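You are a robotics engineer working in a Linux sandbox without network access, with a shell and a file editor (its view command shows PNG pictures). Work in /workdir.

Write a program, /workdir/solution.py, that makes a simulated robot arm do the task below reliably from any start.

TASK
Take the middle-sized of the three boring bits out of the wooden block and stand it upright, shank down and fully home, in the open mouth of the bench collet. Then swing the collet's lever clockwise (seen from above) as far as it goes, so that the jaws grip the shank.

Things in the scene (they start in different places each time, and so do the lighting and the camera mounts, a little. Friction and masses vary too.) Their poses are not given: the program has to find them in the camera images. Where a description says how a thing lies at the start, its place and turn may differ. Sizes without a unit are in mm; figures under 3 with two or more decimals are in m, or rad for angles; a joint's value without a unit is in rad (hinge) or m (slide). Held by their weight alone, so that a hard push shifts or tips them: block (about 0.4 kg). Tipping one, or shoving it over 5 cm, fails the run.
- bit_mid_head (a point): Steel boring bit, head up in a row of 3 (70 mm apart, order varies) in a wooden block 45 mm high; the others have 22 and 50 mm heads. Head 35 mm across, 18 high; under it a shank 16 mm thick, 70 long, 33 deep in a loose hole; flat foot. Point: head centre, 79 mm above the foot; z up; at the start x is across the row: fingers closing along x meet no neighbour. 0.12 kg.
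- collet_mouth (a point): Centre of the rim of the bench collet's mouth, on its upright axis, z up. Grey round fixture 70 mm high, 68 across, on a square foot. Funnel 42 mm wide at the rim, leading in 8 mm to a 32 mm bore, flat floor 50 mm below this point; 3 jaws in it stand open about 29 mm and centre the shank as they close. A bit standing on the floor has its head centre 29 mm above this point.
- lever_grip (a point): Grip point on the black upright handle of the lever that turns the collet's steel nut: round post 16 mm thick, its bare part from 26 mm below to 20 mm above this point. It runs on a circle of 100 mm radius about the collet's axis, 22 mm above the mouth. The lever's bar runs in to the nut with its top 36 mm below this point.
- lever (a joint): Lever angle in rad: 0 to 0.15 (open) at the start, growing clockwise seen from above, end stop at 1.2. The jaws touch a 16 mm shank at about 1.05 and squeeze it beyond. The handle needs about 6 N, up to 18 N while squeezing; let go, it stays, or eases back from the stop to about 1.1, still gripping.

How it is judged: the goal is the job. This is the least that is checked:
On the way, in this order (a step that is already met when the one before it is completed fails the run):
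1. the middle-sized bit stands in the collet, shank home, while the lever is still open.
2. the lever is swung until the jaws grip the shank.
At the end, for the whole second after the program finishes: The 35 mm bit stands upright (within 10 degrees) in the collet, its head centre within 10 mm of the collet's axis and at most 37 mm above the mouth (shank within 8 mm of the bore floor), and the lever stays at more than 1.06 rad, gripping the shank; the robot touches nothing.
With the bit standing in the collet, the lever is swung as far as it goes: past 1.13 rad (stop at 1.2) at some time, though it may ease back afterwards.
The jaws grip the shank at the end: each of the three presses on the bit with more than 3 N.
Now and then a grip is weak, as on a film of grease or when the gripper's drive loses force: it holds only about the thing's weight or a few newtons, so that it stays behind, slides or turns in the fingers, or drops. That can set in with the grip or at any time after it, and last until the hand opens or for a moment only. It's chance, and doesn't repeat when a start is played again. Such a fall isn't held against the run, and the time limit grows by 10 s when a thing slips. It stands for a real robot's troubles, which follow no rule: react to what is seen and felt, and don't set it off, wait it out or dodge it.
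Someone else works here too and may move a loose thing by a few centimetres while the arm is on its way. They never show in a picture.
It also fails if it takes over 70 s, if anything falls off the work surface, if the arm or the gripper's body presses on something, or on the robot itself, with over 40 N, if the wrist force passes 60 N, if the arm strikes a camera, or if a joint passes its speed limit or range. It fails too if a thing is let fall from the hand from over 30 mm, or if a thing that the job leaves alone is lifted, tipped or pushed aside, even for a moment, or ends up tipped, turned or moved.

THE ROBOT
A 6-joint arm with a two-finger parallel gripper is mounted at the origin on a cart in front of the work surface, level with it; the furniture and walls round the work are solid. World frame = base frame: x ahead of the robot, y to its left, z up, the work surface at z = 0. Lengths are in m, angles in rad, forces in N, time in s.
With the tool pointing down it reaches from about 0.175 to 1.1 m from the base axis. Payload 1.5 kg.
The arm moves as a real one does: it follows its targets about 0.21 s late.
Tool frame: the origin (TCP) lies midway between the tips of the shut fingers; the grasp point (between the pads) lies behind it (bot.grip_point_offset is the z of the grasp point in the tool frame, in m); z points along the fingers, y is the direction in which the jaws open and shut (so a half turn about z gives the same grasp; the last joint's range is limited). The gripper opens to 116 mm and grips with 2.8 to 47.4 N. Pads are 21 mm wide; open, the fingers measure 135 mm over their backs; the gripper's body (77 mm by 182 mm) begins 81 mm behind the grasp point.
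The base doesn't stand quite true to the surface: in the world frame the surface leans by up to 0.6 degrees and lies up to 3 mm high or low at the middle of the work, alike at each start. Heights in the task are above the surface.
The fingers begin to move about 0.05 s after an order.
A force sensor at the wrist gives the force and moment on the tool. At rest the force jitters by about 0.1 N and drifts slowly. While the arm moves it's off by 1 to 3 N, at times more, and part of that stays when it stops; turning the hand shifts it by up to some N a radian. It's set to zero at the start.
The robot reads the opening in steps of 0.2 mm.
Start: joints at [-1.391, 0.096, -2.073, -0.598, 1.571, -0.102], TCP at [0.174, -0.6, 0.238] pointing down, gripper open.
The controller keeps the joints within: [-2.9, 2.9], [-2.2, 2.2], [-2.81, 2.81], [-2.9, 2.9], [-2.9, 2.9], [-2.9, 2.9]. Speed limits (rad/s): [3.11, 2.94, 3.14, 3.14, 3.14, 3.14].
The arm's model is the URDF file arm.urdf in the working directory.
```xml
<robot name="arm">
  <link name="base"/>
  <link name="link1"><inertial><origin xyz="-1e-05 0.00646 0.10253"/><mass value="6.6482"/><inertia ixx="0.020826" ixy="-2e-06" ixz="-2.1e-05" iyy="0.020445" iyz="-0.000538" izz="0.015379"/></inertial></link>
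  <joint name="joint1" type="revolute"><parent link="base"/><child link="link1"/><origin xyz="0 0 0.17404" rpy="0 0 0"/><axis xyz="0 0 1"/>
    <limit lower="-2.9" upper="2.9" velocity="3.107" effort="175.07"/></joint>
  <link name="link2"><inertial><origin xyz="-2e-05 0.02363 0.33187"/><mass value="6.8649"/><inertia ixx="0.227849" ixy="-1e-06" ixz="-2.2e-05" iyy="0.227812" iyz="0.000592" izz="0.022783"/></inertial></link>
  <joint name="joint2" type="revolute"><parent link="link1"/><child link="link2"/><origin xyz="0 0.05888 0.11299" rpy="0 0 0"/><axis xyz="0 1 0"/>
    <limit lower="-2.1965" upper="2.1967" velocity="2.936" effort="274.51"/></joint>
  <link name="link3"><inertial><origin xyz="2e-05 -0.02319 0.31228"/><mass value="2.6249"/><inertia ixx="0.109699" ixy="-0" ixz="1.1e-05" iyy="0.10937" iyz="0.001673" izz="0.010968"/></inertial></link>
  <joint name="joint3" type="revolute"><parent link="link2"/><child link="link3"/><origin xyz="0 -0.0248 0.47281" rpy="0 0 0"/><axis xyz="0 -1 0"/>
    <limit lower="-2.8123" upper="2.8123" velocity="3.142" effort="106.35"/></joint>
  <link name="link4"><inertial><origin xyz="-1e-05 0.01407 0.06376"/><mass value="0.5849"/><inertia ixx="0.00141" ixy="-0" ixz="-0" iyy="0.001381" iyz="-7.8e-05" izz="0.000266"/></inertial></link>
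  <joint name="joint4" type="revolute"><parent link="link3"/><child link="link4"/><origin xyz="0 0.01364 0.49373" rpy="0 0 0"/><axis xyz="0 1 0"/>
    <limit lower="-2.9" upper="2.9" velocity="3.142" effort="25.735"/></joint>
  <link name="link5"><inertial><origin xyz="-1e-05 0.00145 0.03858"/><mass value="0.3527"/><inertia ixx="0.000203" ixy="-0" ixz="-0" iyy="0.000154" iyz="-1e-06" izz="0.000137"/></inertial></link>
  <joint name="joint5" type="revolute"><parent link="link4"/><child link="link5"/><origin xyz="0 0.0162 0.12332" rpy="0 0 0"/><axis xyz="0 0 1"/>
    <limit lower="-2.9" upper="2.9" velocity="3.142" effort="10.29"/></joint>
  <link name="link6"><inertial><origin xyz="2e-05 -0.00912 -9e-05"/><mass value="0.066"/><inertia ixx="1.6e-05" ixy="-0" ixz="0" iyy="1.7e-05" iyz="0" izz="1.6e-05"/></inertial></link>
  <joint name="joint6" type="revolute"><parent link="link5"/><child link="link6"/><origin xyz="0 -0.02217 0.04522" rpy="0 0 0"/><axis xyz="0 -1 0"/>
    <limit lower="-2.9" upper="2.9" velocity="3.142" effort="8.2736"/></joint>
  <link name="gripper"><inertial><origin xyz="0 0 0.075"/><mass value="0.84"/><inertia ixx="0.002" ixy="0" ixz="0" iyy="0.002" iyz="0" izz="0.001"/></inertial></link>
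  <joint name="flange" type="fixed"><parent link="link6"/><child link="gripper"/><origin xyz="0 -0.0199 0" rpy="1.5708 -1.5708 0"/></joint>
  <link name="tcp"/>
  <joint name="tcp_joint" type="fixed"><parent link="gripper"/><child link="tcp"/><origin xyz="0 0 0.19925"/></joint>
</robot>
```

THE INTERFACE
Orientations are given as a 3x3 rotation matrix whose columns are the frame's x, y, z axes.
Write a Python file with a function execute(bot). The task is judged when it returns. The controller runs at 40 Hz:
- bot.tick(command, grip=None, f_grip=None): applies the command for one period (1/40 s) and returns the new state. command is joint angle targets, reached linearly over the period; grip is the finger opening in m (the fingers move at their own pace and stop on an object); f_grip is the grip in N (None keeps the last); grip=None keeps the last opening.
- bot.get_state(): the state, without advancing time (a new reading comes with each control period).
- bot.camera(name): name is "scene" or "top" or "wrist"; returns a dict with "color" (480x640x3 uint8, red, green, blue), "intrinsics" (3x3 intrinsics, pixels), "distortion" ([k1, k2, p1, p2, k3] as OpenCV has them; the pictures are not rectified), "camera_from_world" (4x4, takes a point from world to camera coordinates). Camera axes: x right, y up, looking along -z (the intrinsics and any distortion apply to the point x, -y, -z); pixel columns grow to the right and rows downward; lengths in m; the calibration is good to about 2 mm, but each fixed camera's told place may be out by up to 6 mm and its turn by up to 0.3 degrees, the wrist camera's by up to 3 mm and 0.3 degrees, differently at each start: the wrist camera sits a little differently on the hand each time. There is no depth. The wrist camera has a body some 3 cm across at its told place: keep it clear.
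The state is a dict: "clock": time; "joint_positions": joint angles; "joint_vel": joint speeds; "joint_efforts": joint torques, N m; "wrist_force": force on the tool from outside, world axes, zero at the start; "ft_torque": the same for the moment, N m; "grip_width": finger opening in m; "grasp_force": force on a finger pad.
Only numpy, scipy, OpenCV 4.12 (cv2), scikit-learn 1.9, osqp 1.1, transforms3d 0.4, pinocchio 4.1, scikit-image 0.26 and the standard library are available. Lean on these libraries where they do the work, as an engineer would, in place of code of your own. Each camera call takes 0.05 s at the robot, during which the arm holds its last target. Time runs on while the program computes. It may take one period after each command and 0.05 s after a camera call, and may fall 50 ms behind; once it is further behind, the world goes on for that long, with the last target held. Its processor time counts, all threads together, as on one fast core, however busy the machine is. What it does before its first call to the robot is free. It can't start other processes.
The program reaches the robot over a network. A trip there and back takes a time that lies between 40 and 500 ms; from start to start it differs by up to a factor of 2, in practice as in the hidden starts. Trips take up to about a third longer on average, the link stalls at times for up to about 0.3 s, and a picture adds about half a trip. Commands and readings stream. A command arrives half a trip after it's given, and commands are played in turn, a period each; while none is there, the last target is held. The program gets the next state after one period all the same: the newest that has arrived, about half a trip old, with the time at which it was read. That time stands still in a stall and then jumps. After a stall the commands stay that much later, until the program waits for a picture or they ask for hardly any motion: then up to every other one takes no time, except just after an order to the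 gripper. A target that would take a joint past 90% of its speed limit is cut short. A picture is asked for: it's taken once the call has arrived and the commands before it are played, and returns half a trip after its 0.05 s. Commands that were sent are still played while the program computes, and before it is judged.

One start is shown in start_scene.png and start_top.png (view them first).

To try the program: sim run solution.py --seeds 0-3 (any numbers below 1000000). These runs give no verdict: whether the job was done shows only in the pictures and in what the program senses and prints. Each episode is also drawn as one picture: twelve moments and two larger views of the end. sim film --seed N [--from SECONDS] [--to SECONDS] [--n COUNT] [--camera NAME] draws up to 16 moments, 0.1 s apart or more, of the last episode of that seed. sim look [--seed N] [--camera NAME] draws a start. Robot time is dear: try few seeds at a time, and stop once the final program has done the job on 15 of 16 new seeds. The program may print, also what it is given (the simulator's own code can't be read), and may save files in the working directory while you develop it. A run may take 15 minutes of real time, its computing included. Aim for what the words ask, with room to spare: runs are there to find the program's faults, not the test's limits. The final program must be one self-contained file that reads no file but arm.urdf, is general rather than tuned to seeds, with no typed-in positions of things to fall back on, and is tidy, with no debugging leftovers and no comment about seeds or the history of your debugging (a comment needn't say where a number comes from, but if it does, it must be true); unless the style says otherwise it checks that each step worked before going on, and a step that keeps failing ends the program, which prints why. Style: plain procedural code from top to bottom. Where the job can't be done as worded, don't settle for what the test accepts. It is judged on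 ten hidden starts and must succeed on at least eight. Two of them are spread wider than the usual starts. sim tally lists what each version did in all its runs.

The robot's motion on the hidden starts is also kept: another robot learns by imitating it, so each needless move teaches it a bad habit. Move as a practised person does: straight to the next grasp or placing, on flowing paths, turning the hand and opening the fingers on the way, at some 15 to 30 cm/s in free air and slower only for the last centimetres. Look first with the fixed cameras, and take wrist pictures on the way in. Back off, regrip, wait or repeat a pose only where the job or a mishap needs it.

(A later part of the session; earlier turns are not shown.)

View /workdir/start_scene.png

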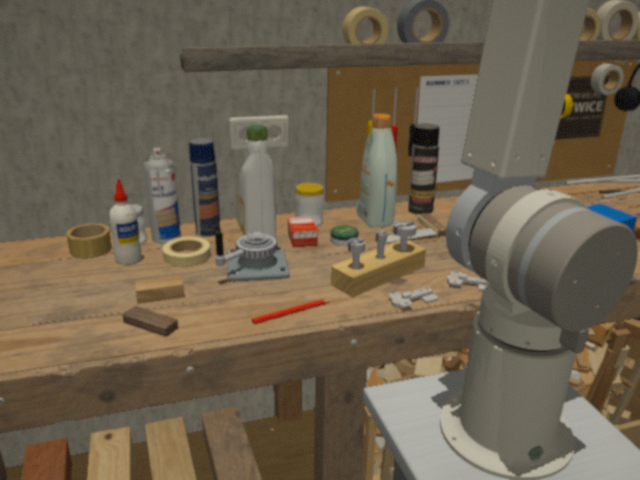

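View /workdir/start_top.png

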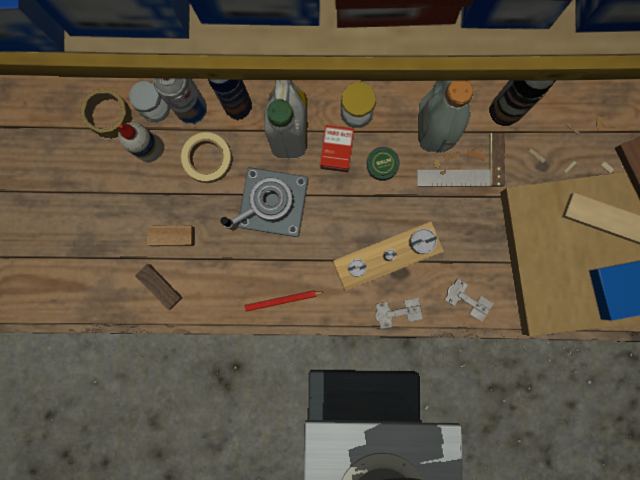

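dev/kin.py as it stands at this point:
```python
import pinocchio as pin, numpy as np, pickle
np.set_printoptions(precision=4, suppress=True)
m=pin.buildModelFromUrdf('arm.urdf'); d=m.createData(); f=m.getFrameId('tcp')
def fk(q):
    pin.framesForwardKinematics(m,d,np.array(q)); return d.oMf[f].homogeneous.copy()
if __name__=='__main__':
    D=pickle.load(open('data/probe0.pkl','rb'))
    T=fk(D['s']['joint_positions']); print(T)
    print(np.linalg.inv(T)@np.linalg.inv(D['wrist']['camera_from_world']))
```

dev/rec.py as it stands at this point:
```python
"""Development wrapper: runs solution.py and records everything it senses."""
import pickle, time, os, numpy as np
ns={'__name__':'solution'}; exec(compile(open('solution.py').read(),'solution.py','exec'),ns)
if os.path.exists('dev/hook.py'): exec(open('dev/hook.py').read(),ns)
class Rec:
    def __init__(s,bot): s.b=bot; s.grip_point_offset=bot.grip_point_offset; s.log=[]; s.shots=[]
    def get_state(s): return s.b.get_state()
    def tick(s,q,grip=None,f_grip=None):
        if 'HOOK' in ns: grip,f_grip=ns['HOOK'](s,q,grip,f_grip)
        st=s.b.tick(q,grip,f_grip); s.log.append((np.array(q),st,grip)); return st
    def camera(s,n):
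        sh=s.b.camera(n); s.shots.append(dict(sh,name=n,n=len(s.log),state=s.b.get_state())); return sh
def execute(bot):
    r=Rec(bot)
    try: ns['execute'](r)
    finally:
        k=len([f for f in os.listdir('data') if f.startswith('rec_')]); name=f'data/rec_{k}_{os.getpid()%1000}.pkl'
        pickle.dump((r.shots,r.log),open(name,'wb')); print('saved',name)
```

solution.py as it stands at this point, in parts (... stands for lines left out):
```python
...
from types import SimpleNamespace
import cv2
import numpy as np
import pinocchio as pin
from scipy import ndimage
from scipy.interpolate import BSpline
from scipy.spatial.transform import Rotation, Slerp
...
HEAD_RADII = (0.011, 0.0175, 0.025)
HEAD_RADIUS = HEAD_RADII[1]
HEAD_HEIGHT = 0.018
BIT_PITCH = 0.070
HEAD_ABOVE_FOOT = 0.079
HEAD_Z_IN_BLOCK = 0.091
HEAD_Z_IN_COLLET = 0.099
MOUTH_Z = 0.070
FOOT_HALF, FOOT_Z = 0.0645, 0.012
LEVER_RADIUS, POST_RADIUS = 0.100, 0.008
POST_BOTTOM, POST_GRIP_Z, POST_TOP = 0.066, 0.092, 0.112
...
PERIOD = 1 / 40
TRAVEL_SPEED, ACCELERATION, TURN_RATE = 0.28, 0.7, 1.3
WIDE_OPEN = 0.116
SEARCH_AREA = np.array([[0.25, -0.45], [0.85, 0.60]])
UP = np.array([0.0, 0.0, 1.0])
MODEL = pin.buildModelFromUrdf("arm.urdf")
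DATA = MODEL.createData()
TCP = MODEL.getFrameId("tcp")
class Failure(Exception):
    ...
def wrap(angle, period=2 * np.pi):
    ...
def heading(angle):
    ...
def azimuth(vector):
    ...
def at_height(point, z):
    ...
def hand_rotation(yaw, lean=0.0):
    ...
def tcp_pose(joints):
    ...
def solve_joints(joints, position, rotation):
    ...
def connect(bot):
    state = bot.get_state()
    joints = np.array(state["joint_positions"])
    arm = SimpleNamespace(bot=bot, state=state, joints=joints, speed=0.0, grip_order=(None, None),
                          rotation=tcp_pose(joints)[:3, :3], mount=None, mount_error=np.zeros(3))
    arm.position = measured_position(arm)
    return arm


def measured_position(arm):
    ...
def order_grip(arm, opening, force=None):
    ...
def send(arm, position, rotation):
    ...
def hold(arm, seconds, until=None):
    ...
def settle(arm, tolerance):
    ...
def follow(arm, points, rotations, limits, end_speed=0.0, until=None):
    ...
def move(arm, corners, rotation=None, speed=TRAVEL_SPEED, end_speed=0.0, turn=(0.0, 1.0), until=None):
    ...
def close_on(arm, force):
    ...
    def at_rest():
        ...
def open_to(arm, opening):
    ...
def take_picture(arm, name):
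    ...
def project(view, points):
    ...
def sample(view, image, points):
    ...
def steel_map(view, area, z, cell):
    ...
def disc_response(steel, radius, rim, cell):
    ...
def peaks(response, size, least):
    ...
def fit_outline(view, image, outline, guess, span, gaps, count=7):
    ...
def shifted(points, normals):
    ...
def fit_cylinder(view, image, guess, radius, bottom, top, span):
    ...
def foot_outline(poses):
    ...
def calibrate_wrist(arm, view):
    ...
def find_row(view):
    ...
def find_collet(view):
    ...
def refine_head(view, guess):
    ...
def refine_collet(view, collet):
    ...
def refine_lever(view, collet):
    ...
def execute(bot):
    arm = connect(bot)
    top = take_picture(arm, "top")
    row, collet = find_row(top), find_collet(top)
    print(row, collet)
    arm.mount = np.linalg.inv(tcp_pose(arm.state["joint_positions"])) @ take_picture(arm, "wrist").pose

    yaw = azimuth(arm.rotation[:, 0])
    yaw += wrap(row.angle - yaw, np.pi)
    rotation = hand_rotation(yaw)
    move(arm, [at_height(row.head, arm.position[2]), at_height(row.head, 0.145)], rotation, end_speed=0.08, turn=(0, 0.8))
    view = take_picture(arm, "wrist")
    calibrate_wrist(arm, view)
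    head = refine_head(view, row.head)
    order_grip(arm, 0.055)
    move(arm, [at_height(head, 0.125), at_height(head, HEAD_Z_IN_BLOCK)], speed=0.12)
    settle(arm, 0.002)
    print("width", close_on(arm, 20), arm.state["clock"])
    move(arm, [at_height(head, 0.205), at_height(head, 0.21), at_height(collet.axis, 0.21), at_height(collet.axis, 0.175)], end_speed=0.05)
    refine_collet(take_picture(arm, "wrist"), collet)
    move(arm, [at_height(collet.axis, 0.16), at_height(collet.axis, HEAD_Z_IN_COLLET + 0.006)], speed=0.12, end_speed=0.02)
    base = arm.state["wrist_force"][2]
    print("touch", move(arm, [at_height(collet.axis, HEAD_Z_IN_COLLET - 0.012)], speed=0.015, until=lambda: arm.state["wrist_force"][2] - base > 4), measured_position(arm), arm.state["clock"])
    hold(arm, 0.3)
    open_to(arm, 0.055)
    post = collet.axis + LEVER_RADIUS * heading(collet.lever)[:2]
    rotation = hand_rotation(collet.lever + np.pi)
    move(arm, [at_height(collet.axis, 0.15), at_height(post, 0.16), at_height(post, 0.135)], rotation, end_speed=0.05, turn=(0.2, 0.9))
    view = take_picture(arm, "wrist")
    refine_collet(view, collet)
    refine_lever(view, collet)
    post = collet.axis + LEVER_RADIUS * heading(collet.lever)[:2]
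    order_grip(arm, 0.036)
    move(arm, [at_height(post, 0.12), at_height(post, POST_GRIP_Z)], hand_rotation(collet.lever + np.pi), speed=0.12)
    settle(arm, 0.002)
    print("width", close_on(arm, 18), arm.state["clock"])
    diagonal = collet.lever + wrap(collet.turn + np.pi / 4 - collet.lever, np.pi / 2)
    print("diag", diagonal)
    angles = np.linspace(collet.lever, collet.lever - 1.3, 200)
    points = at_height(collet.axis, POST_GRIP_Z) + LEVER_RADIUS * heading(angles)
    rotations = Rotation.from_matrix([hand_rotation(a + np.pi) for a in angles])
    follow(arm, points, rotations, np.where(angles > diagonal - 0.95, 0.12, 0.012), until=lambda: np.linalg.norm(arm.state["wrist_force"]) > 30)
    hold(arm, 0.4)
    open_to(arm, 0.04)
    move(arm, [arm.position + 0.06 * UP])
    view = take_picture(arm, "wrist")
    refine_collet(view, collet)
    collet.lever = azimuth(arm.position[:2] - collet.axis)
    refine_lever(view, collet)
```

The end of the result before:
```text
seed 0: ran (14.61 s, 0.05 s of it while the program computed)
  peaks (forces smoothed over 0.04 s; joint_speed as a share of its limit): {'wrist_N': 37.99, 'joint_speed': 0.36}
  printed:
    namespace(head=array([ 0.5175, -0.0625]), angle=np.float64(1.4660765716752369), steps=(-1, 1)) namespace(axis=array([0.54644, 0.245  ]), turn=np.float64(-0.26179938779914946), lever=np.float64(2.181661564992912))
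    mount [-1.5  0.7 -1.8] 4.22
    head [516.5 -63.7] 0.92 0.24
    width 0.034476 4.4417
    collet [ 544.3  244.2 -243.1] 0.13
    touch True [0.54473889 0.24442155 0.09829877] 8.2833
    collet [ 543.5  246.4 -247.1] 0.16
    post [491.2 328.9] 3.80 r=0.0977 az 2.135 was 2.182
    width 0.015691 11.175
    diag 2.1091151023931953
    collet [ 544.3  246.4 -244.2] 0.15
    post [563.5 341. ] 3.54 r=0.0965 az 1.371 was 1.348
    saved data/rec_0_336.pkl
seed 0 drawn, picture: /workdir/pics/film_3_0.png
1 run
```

```bash
cd /workdir; cat > dev/lg.py <<'E'
import sys,glob; sys.path.insert(0,'dev')
from kin import *
import cv2
np.set_printoptions(precision=1,suppress=True,linewidth=200)
S,L=pickle.load(open(glob.glob(f'data/rec_{sys.argv[1]}_*')[0],'rb'))
a,b,st=float(sys.argv[2]),float(sys.argv[3]),int(sys.argv[4])
for q,s,g in L[::st]:
    if a<=s['clock']<=b: print('%.2f'%s['clock'],fk(q)[:3,3]*1000,(fk(q)[:3,3]-fk(s['joint_positions'])[:3,3])*1000,s['wrist_force'],'%.1f %.1f'%(s['grip_width']*1000,s['grasp_force']))
ims=[s['color'][...,::-1] for s in S[2:]]; ims+=[ims[0]*0]*(-len(ims)%3)
cv2.imwrite('dev/m.png',np.vstack([np.hstack(ims[i:i+3]) for i in range(0,len(ims),3)]))
E
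python3 dev/lg.py 0 3 15 2
```

View /workdir/dev/m.png

```text
3.17 [517.4 -62.6 131.3] [  7.5   2.8 -13.7] [ 1.4 -0.4 -1.3] 116.0 0.0
3.22 [517.2 -62.9 125.7] [  5.9   0.5 -14.6] [ 1.4 -1.2 -0. ] 116.0 0.0
3.27 [517.  -63.1 119.8] [  4.8  -0.7 -17.4] [ 2.  -0.5  0.1] 115.6 0.0
3.32 [516.8 -63.3 113.8] [  3.7  -1.1 -21.2] [ 2.1 -1.5 -0.2] 111.6 0.0
3.37 [516.7 -63.5 107.9] [  2.3  -1.  -25.3] [ 1.4 -1.4  0.2] 105.9 0.0
3.42 [516.6 -63.6 101.9] [  0.7  -0.7 -28.6] [ 0.5 -0.8  0.9] 99.7 0.0
3.47 [516.5 -63.6  96. ] [ -0.8  -0.4 -30.9] [ 1.4 -0.5  0.5] 93.3 0.0
3.52 [516.5 -63.7  90. ] [ -2.2  -0.1 -32.3] [ 2.3 -0.  -0.5] 86.9 0.0
3.57 [516.5 -63.7  84.9] [ -3.6   0.2 -32.6] [ 1.7 -1.9 -0.2] 80.2 0.0
3.62 [516.5 -63.7  81.4] [ -4.8   0.5 -30.9] [ 1.4 -1.  -0.9] 73.6 0.0
3.67 [516.5 -63.7  79.8] [ -5.4   0.6 -27.1] [ 1.4 -0.8 -0.2] 67.2 0.0
3.72 [516.5 -63.7  79.5] [ -5.4   0.6 -21.6] [ 1.4 -1.1 -0. ] 60.6 0.0
3.77 [516.5 -63.7  79.5] [ -4.9   0.5 -15.9] [ 2.  -1.1  0.3] 57.0 0.0
3.82 [516.5 -63.7  79.5] [ -4.    0.3 -10.8] [ 2.9 -0.7 -0.5] 55.7 0.0
3.87 [516.5 -63.7  79.5] [-2.8 -0.  -6.8] [ 2.2 -0.4 -0.7] 55.2 0.0
3.92 [516.5 -63.7  79.5] [-1.9 -0.3 -4. ] [ 1.9 -0.5 -1.1] 55.0 0.0
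3.97 [516.5 -63.7  79.5] [-1.3 -0.4 -2.5] [ 1.4 -0.6 -0.5] 55.0 0.0
4.02 [516.5 -63.7  79.5] [-1.1 -0.5 -1.8] [ 1.4 -0.2  0. ] 55.0 0.0
4.07 [516.5 -63.7  79.5] [-1.  -0.5 -1.6] [ 1.6 -0.5  0.3] 55.0 0.0
4.12 [516.5 -63.7  79.5] [-1.1 -0.5 -1.5] [ 1.7 -0.6  0.1] 55.0 0.0
4.17 [516.5 -63.7  79.5] [-1.  -0.5 -1.4] [ 1.6 -0.6  0.1] 54.6 0.0
4.22 [516.5 -63.7  79.5] [-0.9 -0.5 -1.3] [ 1.8 -0.6  0.2] 50.6 0.0
4.27 [516.5 -63.7  79.5] [-0.8 -0.5 -1.1] [ 1.8 -0.7  0.1] 44.9 0.0
4.32 [516.5 -63.7  79.5] [-0.6 -0.6 -0.8] [ 1.8 -0.5 -0.1] 38.7 0.0
4.37 [516.5 -63.7  79.5] [-0.6 -0.6 -0.7] [ 1.5 -0.5  1. ] 34.5 20.0
4.42 [516.5 -63.7  79.5] [-0.6 -0.6 -0.7] [ 0.8 -0.3  2.5] 34.5 20.0
4.47 [516.5 -63.7  80.5] [-0.7 -0.6  0.3] [ 0.5 -0.3  3.4] 34.5 20.0
4.52 [516.5 -63.7  82.4] [-0.7 -0.5  2.2] [ 0.4 -0.4  4.1] 34.5 20.0
4.57 [516.5 -63.7  85.1] [-0.7 -0.5  4.9] [ 0.4 -0.4  4.6] 34.5 20.0
4.62 [516.5 -63.7  90.2] [-0.7 -0.6 10. ] [ 0.3 -0.4  4.6] 34.5 20.0
4.67 [516.5 -63.7  97. ] [-0.7 -0.5 16.9] [ 0.3 -0.5  4.5] 34.5 20.0
4.72 [516.5 -63.7 105.7] [-0.5 -0.6 25.4] [ 2.1 -0.8 -1.1] 34.5 20.0
4.77 [516.5 -63.7 116. ] [ 0.8 -0.9 35.2] [ 1.2 -1.6 -2.1] 34.5 20.0
4.82 [516.5 -63.7 128.1] [ 2.  -1.2 44.9] [ 4.  -1.2 -3. ] 34.5 20.0
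4.87 [516.5 -63.7 141.7] [ 2.9 -1.3 53.8] [ 3.9 -1.4 -2.2] 34.5 20.0
4.92 [516.5 -63.7 154.6] [ 4.2 -1.5 60.5] [ 4. -1. -2.] 34.5 20.0
4.97 [516.5 -63.7 165.7] [ 5.6 -1.7 64.2] [ 3.4 -0.9 -2.1] 34.5 20.0
5.02 [516.5 -63.7 175.1] [ 6.5 -1.9 64.4] [ 3.5 -1.8 -3. ] 34.5 20.0
5.07 [516.5 -63.7 182.8] [ 6.6 -1.9 61.3] [ 2.  -1.7 -3.9] 34.5 20.0
5.12 [516.5 -63.7 188.7] [ 6.1 -1.7 55.5] [ 0.2 -0.5 -2.4] 34.5 20.0
5.17 [516.5 -63.7 192.9] [ 5.2 -1.5 47.8] [ 0.8 -2.9 -3.2] 34.5 20.0
5.22 [516.5 -63.7 195.4] [ 4.5 -1.3 39.3] [ 3.2 -2.1 -0.9] 34.5 20.0
5.27 [516.5 -63.3 196.3] [ 4.  -0.7 30.6] [ 2.6 -2.3 -0.9] 34.5 20.0
5.32 [516.8 -60.9 196.6] [ 3.9  1.7 23. ] [ 2.3 -0.9 -2.2] 34.5 20.0
5.37 [517.2 -56.7 197. ] [ 4.2  5.9 17.1] [ 1.3 -0.7 -0.6] 34.5 20.0
5.42 [517.7 -50.9 197.2] [ 4.7 11.8 12.8] [ 1.3 -0.1 -2. ] 34.5 20.0
5.47 [518.5 -43.3 197.5] [ 5.3 19.4  9.8] [ 1.1 -0.8 -1.1] 34.5 20.0
5.52 [519.4 -34.  197.7] [ 5.7 28.6  7.6] [ 1.1 -1.9 -0.5] 34.5 20.0
5.57 [520.4 -22.9 197.9] [ 6.1 37.8  6.1] [ 1.2 -2.1 -0.7] 34.5 20.0
5.62 [521.7 -10.2 198.1] [ 6.4 46.8  5. ] [ 1.2 -1.1 -1.1] 34.5 20.0
5.67 [523.    3.6 198.2] [ 6.8 54.6  4.2] [ 2.7 -1.4 -0.5] 34.5 20.0
5.72 [524.4  17.5 198.3] [ 7.  60.6  3.5] [ 2.2 -3.2 -0.2] 34.5 20.0
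5.77 [525.7  31.3 198.4] [ 7.1 65.   3. ] [ 2.8 -2.4 -1. ] 34.5 20.0
5.82 [527.   45.2 198.4] [ 7.2 68.   2.4] [ 1.8 -2.4 -0.9] 34.5 20.0
5.87 [528.4  59.  198.5] [ 7.3 69.9  1.4] [ 2.1 -2.8 -1.5] 34.5 20.0
5.92 [529.7  72.9 198.5] [ 7.2 71.1  0.2] [ 2.4 -1.7 -0.1] 34.5 20.0
5.97 [531.1  86.7 198.5] [ 6.9 71.8 -0.9] [ 3.8 -0.9  0.9] 34.5 20.0
6.02 [532.4 100.6 198.5] [ 6.8 72.2 -1.6] [ 1.7 -0.5 -0.3] 34.5 20.0
6.07 [533.8 114.4 198.3] [ 6.7 72.5 -2.1] [ 1.5  0.4 -0.5] 34.5 20.0
6.12 [535.1 128.3 197.9] [ 6.8 72.6 -2.5] [ 1.2 -0.2 -1.1] 34.5 20.0
6.17 [536.5 142.1 197.3] [ 6.8 72.7 -3. ] [ 0.7 -1.6 -0.4] 34.5 20.0
6.22 [537.8 155.9 196.5] [ 6.9 72.7 -3.8] [ 1.2 -3.3 -0.4] 34.5 20.0
6.27 [539.1 169.7 195.3] [ 7.  72.8 -4.8] [-0.3 -1.7 -1.2] 34.5 20.0
6.32 [540.5 183.5 193.7] [ 7.2 72.7 -6. ] [-0.1 -2.1  0. ] 34.5 20.0
6.37 [541.8 197.2 191.6] [ 7.4 72.6 -7.6] [ 0.9 -1.6 -1.6] 34.5 20.0
6.42 [543.1 210.4 188.8] [ 7.6 72.1 -9.6] [-0.2 -0.2 -2.3] 34.5 20.0
6.47 [544.2 221.8 185.4] [  7.8  69.9 -11.9] [ 0.5 -1.7 -1.4] 34.5 20.0
6.52 [545.1 231.2 181.3] [  7.9  65.6 -14.4] [-0.7 -2.3 -2.5] 34.5 20.0
6.57 [545.8 238.3 176.6] [  7.2  59.1 -17.5] [-0.1 -2.3 -1.6] 34.5 20.0
6.62 [546.2 242.7 171.5] [  6.2  50.4 -20.6] [ 1.4 -0.2 -1.3] 34.5 20.0
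6.67 [546.4 244.6 166.8] [  5.1  40.1 -22.7] [ 3.7 -0.6 -1.3] 34.5 20.0
6.72 [546.4 245.  163.5] [  4.   29.6 -22.7] [ 3.1 -0.9  0.2] 34.5 20.0
6.91 [546.  244.9 160.2] [ 1.2  5.7 -9.6] [ 1.   0.4 -0.9] 34.5 20.0
6.96 [545.6 244.7 155.1] [  1.    3.7 -11.3] [ 1.2 -0.7 -1.6] 34.5 20.0
7.01 [545.3 244.6 149.1] [  0.5   2.6 -15.4] [ 1.4 -0.7 -1.5] 34.5 20.0
7.06 [545.  244.5 143.2] [ -0.4   1.7 -20.3] [ 1.3 -0.8 -1.1] 34.5 20.0
7.11 [544.8 244.4 137.2] [ -1.8   0.9 -25.3] [ 1.3 -0.2 -0.6] 34.5 20.0
7.16 [544.7 244.4 131.2] [ -3.4   0.2 -29.5] [1.9 0.3 0.4] 34.5 20.0
7.21 [544.5 244.3 125.2] [ -5.1  -0.5 -32.8] [ 1.6 -0.3 -0.5] 34.5 20.0
7.26 [544.4 244.3 119.2] [ -6.2  -1.  -34.6] [ 2.   0.2 -1. ] 34.5 20.0
7.31 [544.4 244.3 113.3] [ -5.9  -1.1 -34.7] [ 2.3 -0.2 -0.6] 34.5 20.0
7.36 [544.3 244.2 107.3] [ -4.7  -0.9 -33.7] [ 2.3 -0.6 -0.4] 34.5 20.0
7.41 [544.3 244.2 101.4] [ -3.2  -0.5 -32.3] [ 1.1  0.4 -1. ] 34.5 20.0
7.46 [544.3 244.2  97. ] [ -2.   -0.2 -29.7] [ 1.4  0.6 -1.4] 34.5 20.0
7.51 [544.3 244.2  94.2] [ -1.1  -0.1 -25.8] [ 1.3 -0.3 -1.7] 34.5 20.0
7.56 [544.3 244.2  93.1] [ -0.7   0.  -20.7] [ 2.1 -0.  -1.9] 34.5 20.0
7.61 [544.3 244.2  92.4] [ -0.4   0.  -15.6] [ 1.6 -0.6 -2.3] 34.5 20.0
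7.66 [544.3 244.2  91.6] [ -0.1   0.1 -11.2] [ 1.2 -1.  -1.9] 34.5 20.0
7.71 [544.3 244.2  90.9] [ 0.2  0.2 -7.9] [ 1.5  0.2 -2. ] 34.5 20.0
7.76 [544.3 244.2  90.2] [ 0.4  0.2 -5.8] [ 1.4 -0.3 -1.4] 34.5 20.0
7.81 [544.3 244.2  89.4] [ 0.3  0.2 -4.8] [ 2.1 -0.2 -1.9] 34.5 20.0
7.86 [544.3 244.2  88.7] [ 0.1  0.1 -4.5] [ 2.1 -0.6 -0.9] 34.5 20.0
7.91 [544.3 244.2  87.9] [-0.2 -0.1 -4.6] [ 1.7 -0.  -0.9] 34.5 20.0
7.96 [544.3 244.2  87.2] [-0.4 -0.1 -4.7] [ 1.7 -0.5 -1.3] 34.5 20.0
8.01 [544.3 244.2  86.5] [-0.5 -0.2 -4.8] [ 1.6 -0.9 -1.3] 34.5 20.0
8.06 [544.3 244.2  85.7] [-0.5 -0.2 -4.7] [ 1.8 -0.4 -1.5] 34.5 20.0
8.11 [544.3 244.2  85. ] [-0.4 -0.1 -4.6] [ 1.7 -0.6 -1. ] 34.5 20.0
8.16 [544.3 244.2  84.2] [-0.3 -0.1 -4.4] [ 1.4 -0.7 -1.3] 34.5 20.0
8.21 [544.3 244.2  83.5] [-0.2 -0.1 -4.3] [ 1.2 -0.3 -1. ] 34.5 20.0
8.26 [544.3 244.2  82.7] [-0.2 -0.1 -4.1] [ 1.9 -0.9 -1.1] 34.5 20.0
8.31 [544.3 244.2  82.4] [-0.8 -0.3 -4.4] [-0.9 -1.1  9.5] 34.5 20.0
8.36 [544.3 244.2  82.4] [-1.5 -0.5 -4.4] [-1.9 -1.7 14. ] 34.5 20.0
8.41 [544.3 244.2  82.4] [-2.  -0.7 -4.3] [-2.7 -1.3 18.2] 34.5 20.0
8.46 [544.3 244.2  82.4] [-2.5 -0.9 -4.3] [-3.6 -1.3 21.7] 34.5 20.0
8.51 [544.3 244.2  82.4] [-2.9 -1.  -4.3] [-3.8 -1.  23.6] 34.5 20.0
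8.56 [544.3 244.2  82.4] [-3.1 -1.1 -4.3] [-3.9 -1.5 24.7] 34.5 20.0
8.61 [544.3 244.2  82.4] [-3.2 -1.1 -4.3] [-4.1 -1.7 24.9] 34.5 20.0
8.66 [544.3 244.2  82.4] [-3.3 -1.1 -4.3] [-4.1 -1.7 25.2] 34.5 20.0
8.71 [544.3 244.2  82.4] [-3.1 -1.  -4. ] [ 3.2 -0.7  3.9] 35.1 0.5
8.76 [544.3 244.2  82.4] [-2.5 -0.8 -3.1] [ 3.1 -0.3  1.2] 39.1 0.0
8.81 [544.3 244.2  82.4] [-2.1 -0.7 -2.2] [ 2.1 -0.4  0.1] 44.6 0.0
8.86 [544.3 244.2  83.5] [-1.9 -0.6 -0.4] [ 1.6 -0.6 -0.3] 50.6 0.0
8.91 [544.3 244.3  85.9] [-1.6 -0.5  2.4] [ 1.7 -0.9  0.2] 53.5 0.0
8.96 [544.1 244.4  90.2] [-1.3 -0.2  7.1] [ 1.5 -1.1 -0. ] 54.4 0.0
9.01 [543.8 244.9  96.3] [-1.2  0.5 13.5] [ 1.7 -0.7  0.5] 54.8 0.0
9.06 [543.  246.1 104. ] [-1.3  1.8 21.6] [ 1.2 -1.   0.3] 55.0 0.0
9.11 [541.4 248.4 113.1] [-1.9  4.5 31.1] [ 1.3 -0.8 -0.7] 55.0 0.0
9.16 [538.4 252.7 122.8] [-3.8  9.1 39.3] [ 2.2 -0.7 -0.7] 55.0 0.0
9.21 [534.6 258.1 130.4] [-6.6 14.3 43.2] [ 1.  -1.9 -1.9] 55.0 0.0
9.26 [530.7 263.6 135.4] [-9.2 19.1 42.3] [ 2.3 -1.1 -0.6] 55.0 0.0
9.31 [527.  268.9 138.7] [-11.3  22.7  38.2] [ 1.7 -2.  -1.2] 55.0 0.0
9.36 [523.5 274.  140.9] [-12.6  25.1  32.5] [ 2.1 -0.2  0.2] 55.0 0.0
9.41 [519.9 279.1 142.4] [-13.5  26.5  26.4] [ 0.9 -1.1  2.4] 55.0 0.0
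9.46 [516.3 284.2 143.4] [-14.1  27.2  20.7] [ 1.1 -1.4  1.3] 55.0 0.0
9.51 [512.6 289.5 144. ] [-14.6  27.7  15.9] [-0.1 -0.2  0.2] 55.0 0.0
9.56 [508.7 295.1 144.3] [-15.3  28.3  12.1] [ 1.5 -0.7 -0.2] 55.0 0.0
9.61 [504.3 301.4 144.2] [-16.4  29.5   8.9] [ 2.8 -0.9  2.6] 55.0 0.0
9.66 [499.  308.9 143.3] [-18.5  31.7   5.7] [ 1.6 -1.3  1.1] 55.0 0.0
9.71 [493.9 316.3 140.8] [-20.4  33.7   1.4] [-0.7 -0.3 -0.7] 55.0 0.0
9.76 [490.1 321.6 136.9] [-20.9  33.3  -3.9] [ 0.6 -0.1  0.3] 55.0 0.0
9.81 [487.9 324.7 131.7] [-19.7  30.2 -10. ] [-0.9 -0.4 -0.1] 55.0 0.0
9.86 [487.1 325.9 126.9] [-16.6  24.8 -15.1] [-1.7 -0.5  0. ] 55.0 0.0
9.91 [486.9 326.1 123.5] [-12.7  18.4 -18.4] [-1.6  1.5 -0.8] 55.0 0.0
10.10 [487.5 327.  120.5] [ -2.1   3.6 -11.8] [-1.   0.5 -0.2] 55.0 0.0
10.15 [488.2 328.1 115.9] [  0.2   3.9 -12.6] [-1.7  1.4 -1.2] 55.0 0.0
10.20 [488.8 329.  110.2] [  1.7   4.4 -15.6] [-2.1  0.6 -0.8] 52.8 0.0
10.25 [489.2 329.7 104.6] [  2.1   4.6 -19.5] [-2.7  0.2  0.1] 48.0 0.0
10.30 [489.6 330.2  98.9] [  1.9   4.4 -23.3] [-1.6 -0.4  0.8] 41.8 0.0
10.35 [489.8 330.6  93.2] [  1.7   3.9 -26. ] [-1.7 -0.9 -0.1] 38.0 0.0
10.40 [489.9 330.8  87.7] [  1.4   3.3 -27.2] [-2.2  0.6  0.7] 36.7 0.0
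10.45 [489.9 330.8  83.7] [  1.2   2.7 -26.2] [-2.   0.9 -0.3] 36.2 0.0
10.50 [490.  330.9  81.3] [  0.9   2.  -23.1] [-1.3 -0.4  1.1] 36.0 0.0
10.55 [490.  330.9  80.5] [  0.6   1.4 -18.3] [-0.9 -0.2  0.6] 36.0 0.0
10.60 [490.  330.9  80.5] [  0.3   0.9 -13. ] [-1.  -0.4 -0.1] 36.0 0.0
10.65 [490.  330.9  80.5] [ 0.1  0.6 -8.4] [-0.9 -0.7  0.4] 36.0 0.0
10.70 [490.  330.9  80.5] [-0.1  0.4 -4.9] [-0.6 -0.4  0.6] 36.0 0.0
10.75 [490.  330.9  80.5] [-0.1  0.3 -2.6] [-1.6 -0.5  0.3] 36.0 0.0
10.80 [490.  330.9  80.5] [ 0.1  0.3 -1.3] [-2.  -0.5 -0.1] 36.0 0.0
10.85 [490.  330.9  80.5] [ 0.1  0.2 -0.7] [-1.7 -0.1 -0.2] 36.0 0.0
10.90 [490.  330.9  80.5] [ 0.   0.1 -0.6] [-1.4  0.   0.1] 35.6 0.0
10.95 [490.  330.9  80.5] [-0.1  0.  -0.7] [-1.3  0.   0. ] 31.6 0.0
11.00 [490.  330.9  80.5] [-0.2 -0.1 -0.9] [-1.4  0.2 -0.1] 25.9 0.0
11.05 [490.  330.9  80.5] [-0.3 -0.2 -0.9] [-1.3  0.2  0. ] 19.7 0.0
11.10 [490.  330.9  80.5] [-0.2 -0.1 -0.8] [-5.4 -2.   4.3] 15.7 18.1
11.15 [490.  330.9  80.5] [-0.2 -0.1 -0.8] [-4.5 -1.7  4.2] 15.7 18.0
11.20 [490.3 331.1  80.5] [ 0.2  0.1 -0.8] [-4.7 -1.8  4.1] 15.7 18.0
11.25 [491.6 331.9  80.5] [ 1.5  0.9 -0.8] [-5.8 -2.   7.5] 15.7 18.0
11.30 [494.6 333.6  80.5] [ 4.4  2.6 -0.8] [-7.1 -2.5  9.5] 15.7 18.0
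11.35 [499.3 336.1  80.5] [ 9.   5.  -0.8] [-7.2 -2.2 10.9] 15.7 18.0
11.40 [504.7 338.6  80.5] [14.3  7.3 -0.7] [-6.7 -1.6 14.5] 15.7 18.0
11.45 [510.3 340.7  80.5] [19.4  9.2 -0.6] [-6.4 -0.7 19.8] 15.7 18.0
11.50 [516.  342.5  80.5] [23.5 10.1 -0.7] [-5.  -1.7 15.5] 15.7 18.0
11.55 [521.8 344.   80.5] [26.4 10.  -0.7] [-4.7 -2.  12.3] 15.7 18.0
11.60 [527.7 345.1  80.5] [28.4  9.1 -0.7] [-4.  -3.4 15.7] 15.7 18.0
11.65 [533.6 345.9  80.5] [29.7  7.8 -0.7] [-1.9 -6.8 17.6] 15.7 18.0
11.70 [539.6 346.3  80.5] [30.6  6.2 -0.7] [ -2.1 -11.6  17.7] 15.7 18.0
11.75 [545.6 346.3  80.5] [31.4  4.6 -0.7] [ -0.2 -16.8  18.9] 15.7 18.0
11.80 [551.6 346.   80.5] [31.9  2.8 -0.7] [ -1.7 -17.3  20.7] 15.7 18.0
11.85 [557.5 345.4  80.5] [32.2  1.  -0.7] [ -2.3 -19.1  22.3] 15.7 18.0
11.90 [563.4 344.3  80.5] [32.3 -0.8 -0.7] [ -1.9 -18.7  22.2] 15.7 18.0
11.95 [566.4 343.7  80.5] [29.4 -2.  -0.8] [ -0.8 -19.5  22.5] 15.7 18.0
12.00 [566.4 343.7  80.5] [23.5 -2.1 -0.8] [ -2.9 -20.3  22.7] 15.7 18.0
12.05 [566.4 343.7  80.5] [17.7 -1.9 -0.8] [ -4.6 -18.7  23.7] 15.7 18.0
12.10 [566.4 343.7  80.5] [12.3 -1.4 -0.8] [ -5.7 -20.8  25.8] 15.7 18.0
12.15 [566.4 343.7  80.5] [ 8.2 -0.9 -0.8] [ -5.8 -22.5  28. ] 15.7 18.0
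12.20 [566.4 343.7  80.5] [ 5.5 -0.4 -0.8] [ -7.5 -23.5  30.3] 15.7 18.0
12.25 [566.4 343.7  80.5] [ 3.9 -0.1 -0.8] [ -7.9 -21.9  29.7] 15.7 18.0
12.30 [566.4 343.7  80.5] [ 3.   0.1 -0.8] [ -8.3 -21.9  28.7] 15.7 18.0
12.35 [566.4 343.7  80.5] [ 2.6  0.2 -0.8] [ -7.6 -22.1  29.1] 15.7 18.0
12.40 [566.4 343.7  80.5] [ 2.3  0.2 -0.8] [ -8.3 -22.2  28.8] 15.7 18.0
12.45 [566.4 343.7  80.5] [ 2.4 -0.2 -0.7] [ 5.2 -4.3  4.7] 16.1 2.5
12.50 [566.4 343.7  80.5] [ 3.5 -1.3  0.4] [ 1.7  0.6 -0.1] 20.1 0.0
12.55 [566.4 343.7  80.5] [ 4.2 -1.   1.6] [ 2.1 -0.4  0.5] 25.9 0.0
12.60 [566.4 343.7  81.3] [ 4.7 -0.7  3.4] [ 2.3 -0.5 -0. ] 32.0 0.0
12.65 [566.4 343.7  83.8] [ 4.7 -0.8  6.1] [ 2.1 -0.8 -0.1] 37.1 0.0
12.70 [566.4 343.7  88. ] [ 4.1 -1.2  9.9] [ 2.  -1.5 -0.2] 38.9 0.0
12.75 [566.4 343.7  93.8] [ 3.4 -1.5 15.1] [ 1.7 -1.   0.3] 39.6 0.0
12.80 [566.4 343.7 101.3] [ 2.9 -1.5 22.3] [ 2.1 -0.5  0.1] 39.8 0.0
12.85 [566.4 343.7 110.5] [ 2.9 -0.9 31.4] [ 2.  -0.9 -0.6] 40.0 0.0
12.90 [566.4 343.7 119.7] [ 3.1 -0.3 39. ] [ 2.  -1.  -1.5] 40.0 0.0
12.95 [566.4 343.7 127.2] [ 3.   0.3 42.6] [ 2.1 -1.8 -0.4] 40.0 0.0
13.00 [566.4 343.7 133. ] [ 2.6  0.5 42.2] [ 2.3 -2.3 -0.7] 40.0 0.0
13.05 [566.4 343.7 137.2] [ 1.9  0.5 38.1] [ 2.3 -1.8 -0.3] 40.0 0.0
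13.10 [566.4 343.7 139.7] [ 0.9  0.2 31.3] [ 2.7  0.1 -0.5] 40.0 0.0
13.15 [566.4 343.7 140.5] [ 0.  -0.3 23.3] [ 3.1 -1.6  0.1] 40.0 0.0
```

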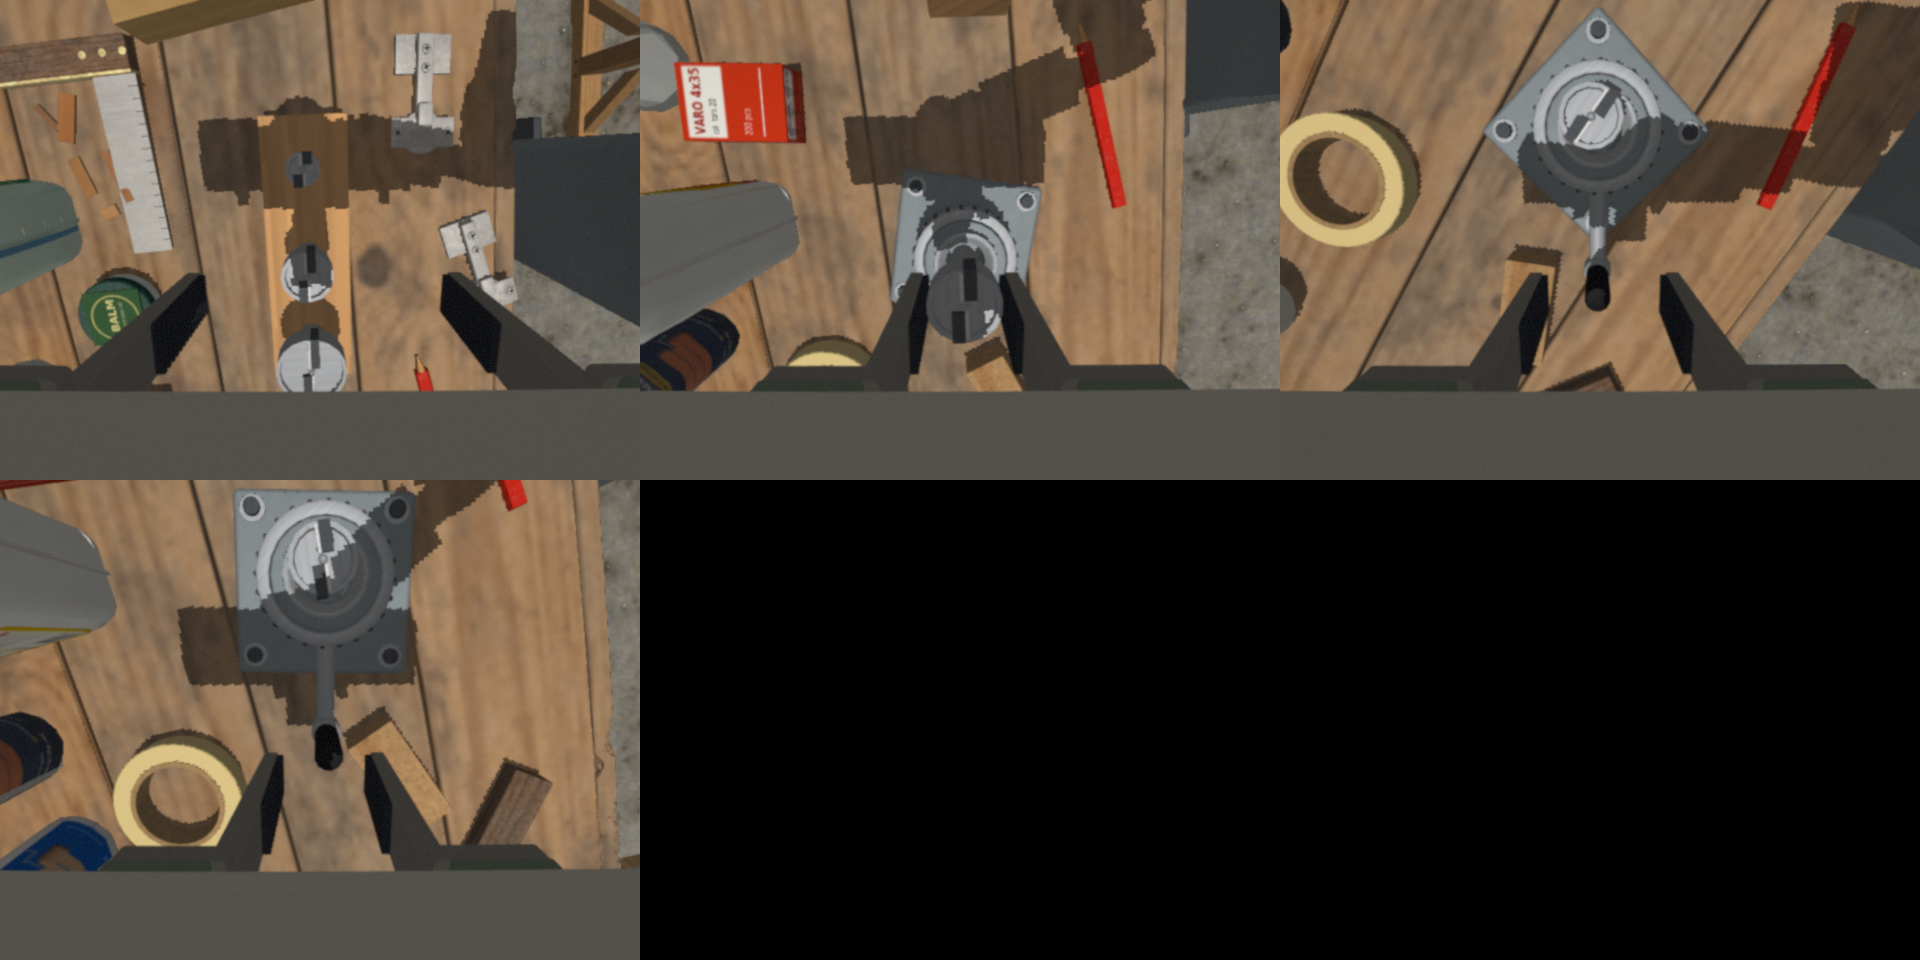

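```bash
cd /workdir; cat > dev/t.py <<'E'
import sys,glob; sys.path.insert(0,'dev')
from kin import *
import cv2
S,L=pickle.load(open(glob.glob('data/rec_0_*')[0],'rb'))
t=np.array([s['clock'] for q,s,g in L]); Q=np.array([q for q,s,g in L]); M=np.array([s['joint_positions'] for q,s,g in L]); V=np.array([s['joint_vel'] for q,s,g in L])
img=np.full((1500,1600,3),255,np.uint8)
tt=np.arange(t[0],8.2,.005)
for j in range(6):
    qc=np.interp(tt,t,Q[:,j]); qm=np.interp(tt,t,M[:,j])
    lags=np.arange(.1,.4,.005); e=[np.std(np.interp(tt-l,t,Q[:,j])-qm) for l in lags]; print(j,lags[np.argmin(e)],min(e))
from scipy.signal import lfilter
from scipy.optimize import least_squares
def model(p,j):
    qc=np.interp(tt-p[0],t,Q[:,j])-Q[0,j]
    for tau in p[1:]: a=np.exp(-.005/tau); qc=lfilter([1-a],[1,-a],qc)
    return qc+Q[0,j]
for j in range(6):
    r=least_squares(lambda p:model(p,j)-np.interp(tt,t,M[:,j]),[.1,.08,.05],bounds=(.001,1)); print(j,r.x,r.x.sum(),np.std(r.fun))
P=[.1,.08,.07]
r=least_squares(lambda p:model(p,0)-np.interp(tt,t,M[:,0]),P,bounds=(.001,1))
for j in range(6):
    e=np.interp(tt,t,M[:,j])-model(r.x,j); v=np.interp(tt,t,V[:,j]); y0=125+250*j
    cv2.line(img,(0,y0),(1600,y0),(200,200,200))
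    cv2.polylines(img,[np.c_[tt*190,y0-e*8000].astype(np.int32)],False,(0,0,255),2); cv2.polylines(img,[np.c_[tt*190,y0-v*150].astype(np.int32)],False,(255,0,0))
cv2.imwrite('dev/m.png',img)
E
python3 dev/t.py
```

View /workdir/dev/m.png

```text
0 0.2600000000000001 0.002941150629612973
1 0.27000000000000013 0.004206522535192458
2 0.27500000000000013 0.004321976286920077
3 0.2600000000000001 0.005075030541463697
4 0.29500000000000015 0.00010901805126615512
5 0.2550000000000001 0.004457641110402723
0 [0.1583 0.1003 0.0061] 0.26467110160927104 0.0015442057419558738
1 [0.1837 0.0912 0.001 ] 0.2758829687324044 0.003179909680293872
2 [0.14   0.069  0.0693] 0.2782705418431752 0.004041459246872719
3 [0.1483 0.1198 0.0025] 0.27054822997842853 0.0021870502983761518
4 [0.0012 0.9999 0.9998] 2.00093496317107 4.731329145594667e-05
5 [0.0855 0.089  0.089 ] 0.26346857710162447 0.0008679826992301095
```

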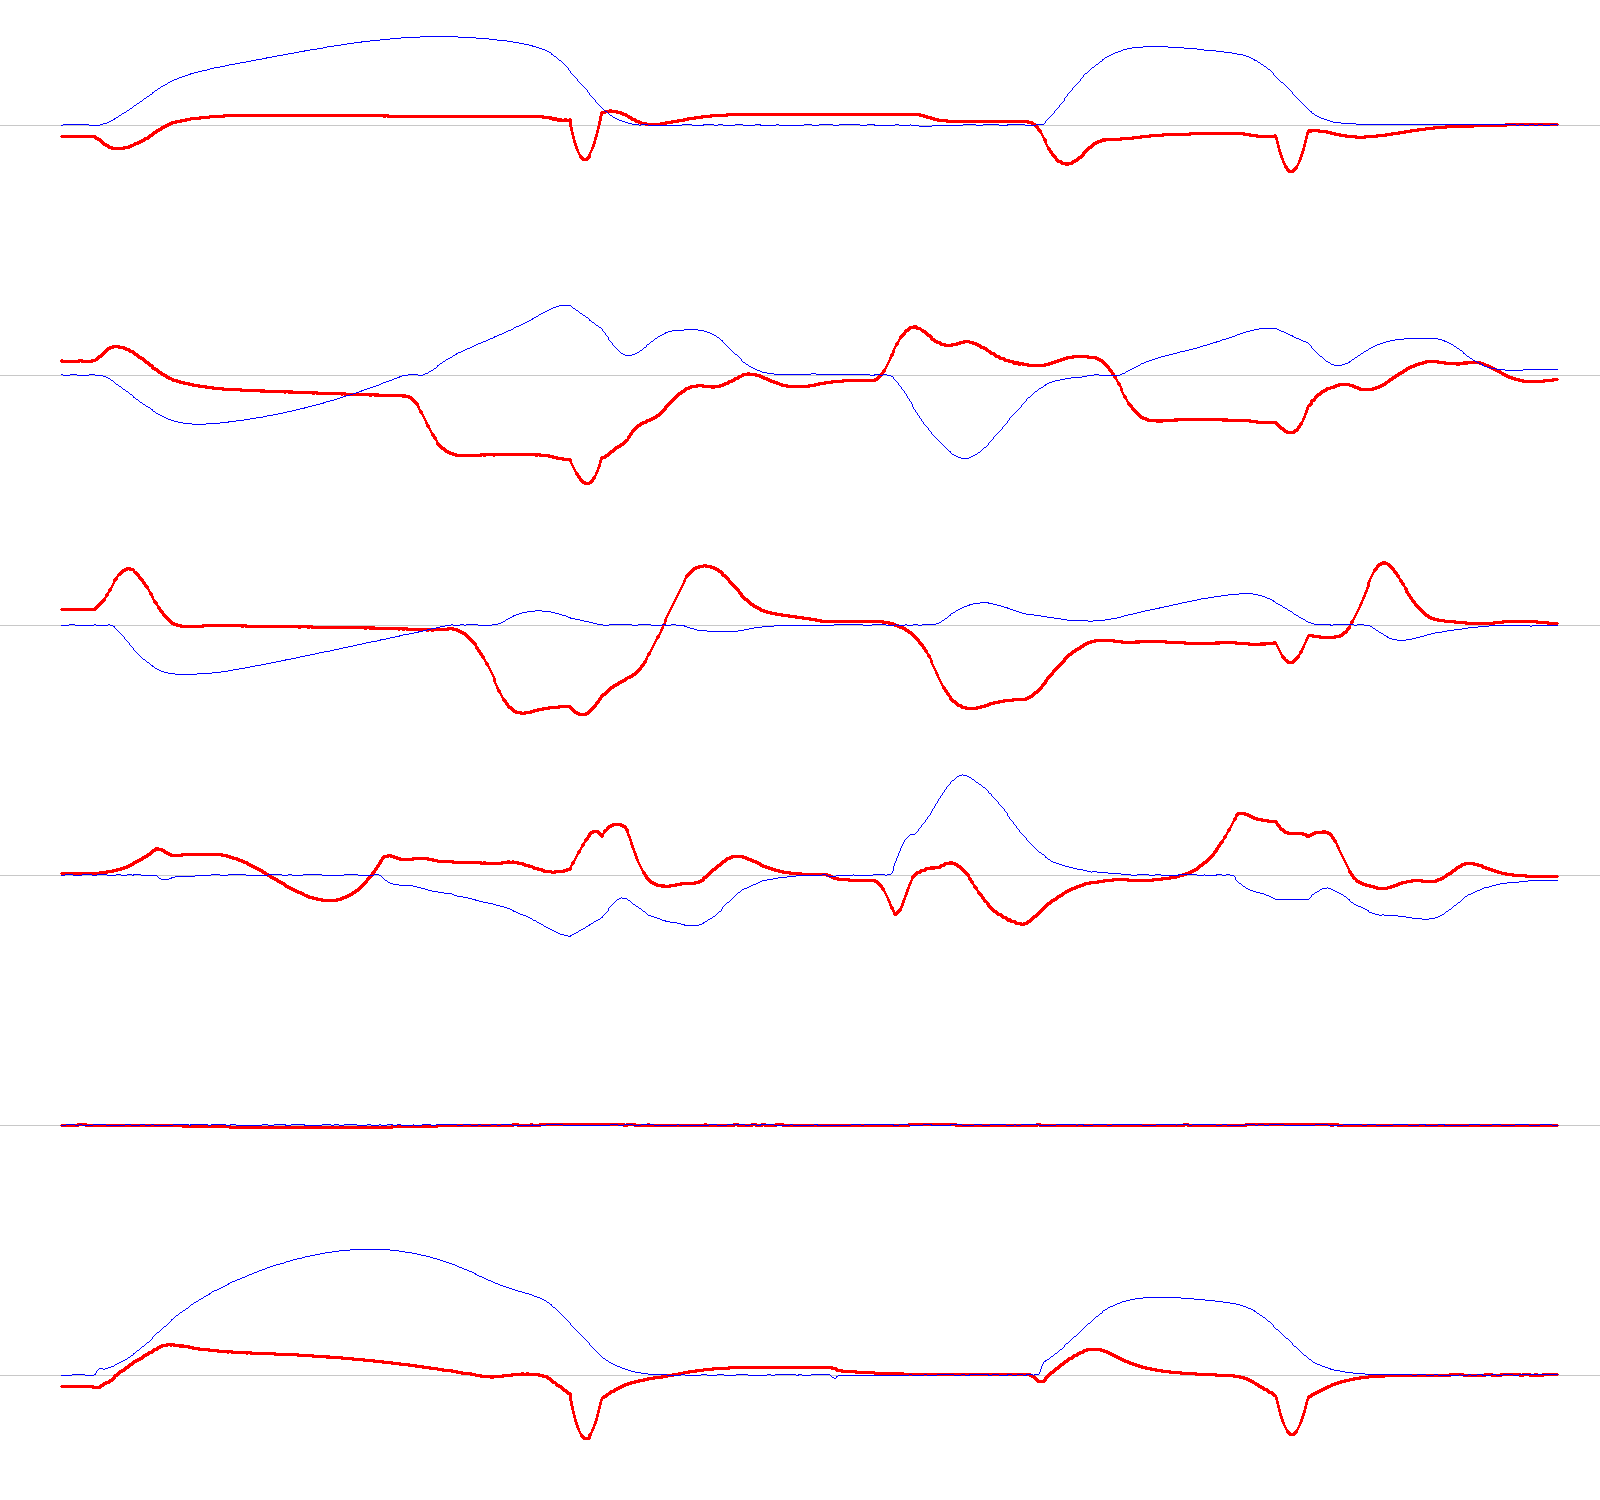

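```bash
cd /workdir; python3 - <<'E'
s=open('solution.py').read()
s=s.replace('''    print("width", close_on(arm, 18), arm.state["clock"])''','''    order_grip(arm, 0.018, 15)
    hold(arm, 0.3)''')
s=s.replace('''until=lambda: np.linalg.norm(arm.state["wrist_force"]) > 30)''','''until=lambda: np.linalg.norm(arm.state["wrist_force"][:2]) > 32 or arm.state["grip_width"] > 0.021 and arm.state["grasp_force"] > 3)''')
s=s.replace('''    hold(arm, 0.3)
    open_to(arm, 0.055)''','''    arm.position = measured_position(arm)
    open_to(arm, 0.055)''')
open('solution.py','w').write(s)
E
sim run dev/rec.py --seeds 1
cat > dev/lv.py <<'E'
import sys,glob; sys.path.insert(0,'dev')
from kin import *
S,L=pickle.load(open(glob.glob(f'data/rec_{sys.argv[1]}_*')[0],'rb'))
c=np.array([float(sys.argv[2]),float(sys.argv[3])])/1000; diag=float(sys.argv[4]); t0=float(sys.argv[5])
for q,s,g in L[::2]:
    if s['clock']<t0: continue
    P=(fk(q)@[0,0,-.0115,1]); M=fk(s['joint_positions'])@[0,0,-.0115,1]; a=np.arctan2(*(M[:2]-c)[::-1]); F=s['wrist_force']
    print('%.2f cmd %.3f at %.3f r %.1f z %.1f Ft %.1f Fr %.1f Fz %.1f w %.1f g %.1f'%(s['clock'],diag-np.arctan2(*(P[:2]-c)[::-1]),diag-a,1000*np.linalg.norm(M[:2]-c),M[2]*1000,-F[0]*np.sin(a)+F[1]*np.cos(a),F[0]*np.cos(a)+F[1]*np.sin(a),F[2],s['grip_width']*1000,s['grasp_force']))
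E
```

```text
seed 1: ran (17.61 s, 0.05 s of it while the program computed)
  peaks (forces smoothed over 0.04 s; joint_speed as a share of its limit): {'wrist_N': 33.88, 'joint_speed': 0.39}
  printed:
    namespace(head=array([ 0.455, -0.075]), angle=np.float64(4.276056667386108), steps=(2, 1)) namespace(axis=array([0.51164, 0.26064]), turn=np.float64(0.21991148575128544), lever=np.float64(2.652900463031381))
    mount [-1.1 -2.3 -1.6] 3.74
    head [459.9 -84.4] 0.96 0.22
    width 0.034476 4.2833
    collet [516.6 254.  197.4] 0.11
    touch True [0.51684814 0.25413568 0.0984598 ] 8.25
    collet [515.8 254.9 216.2] 0.14
    post [431.  304.6] 3.19 r=0.0982 az 2.611 was 2.653
    diag 2.5724259759436303
    collet [517.8 254.9 232.4] 0.12
    post [551.4 359. ] 0.62 r=0.1094 az 1.258 was 1.331
    saved data/rec_1_418.pkl
seed 1 drawn, picture: /workdir/pics/film_4_1.png
1 run
```

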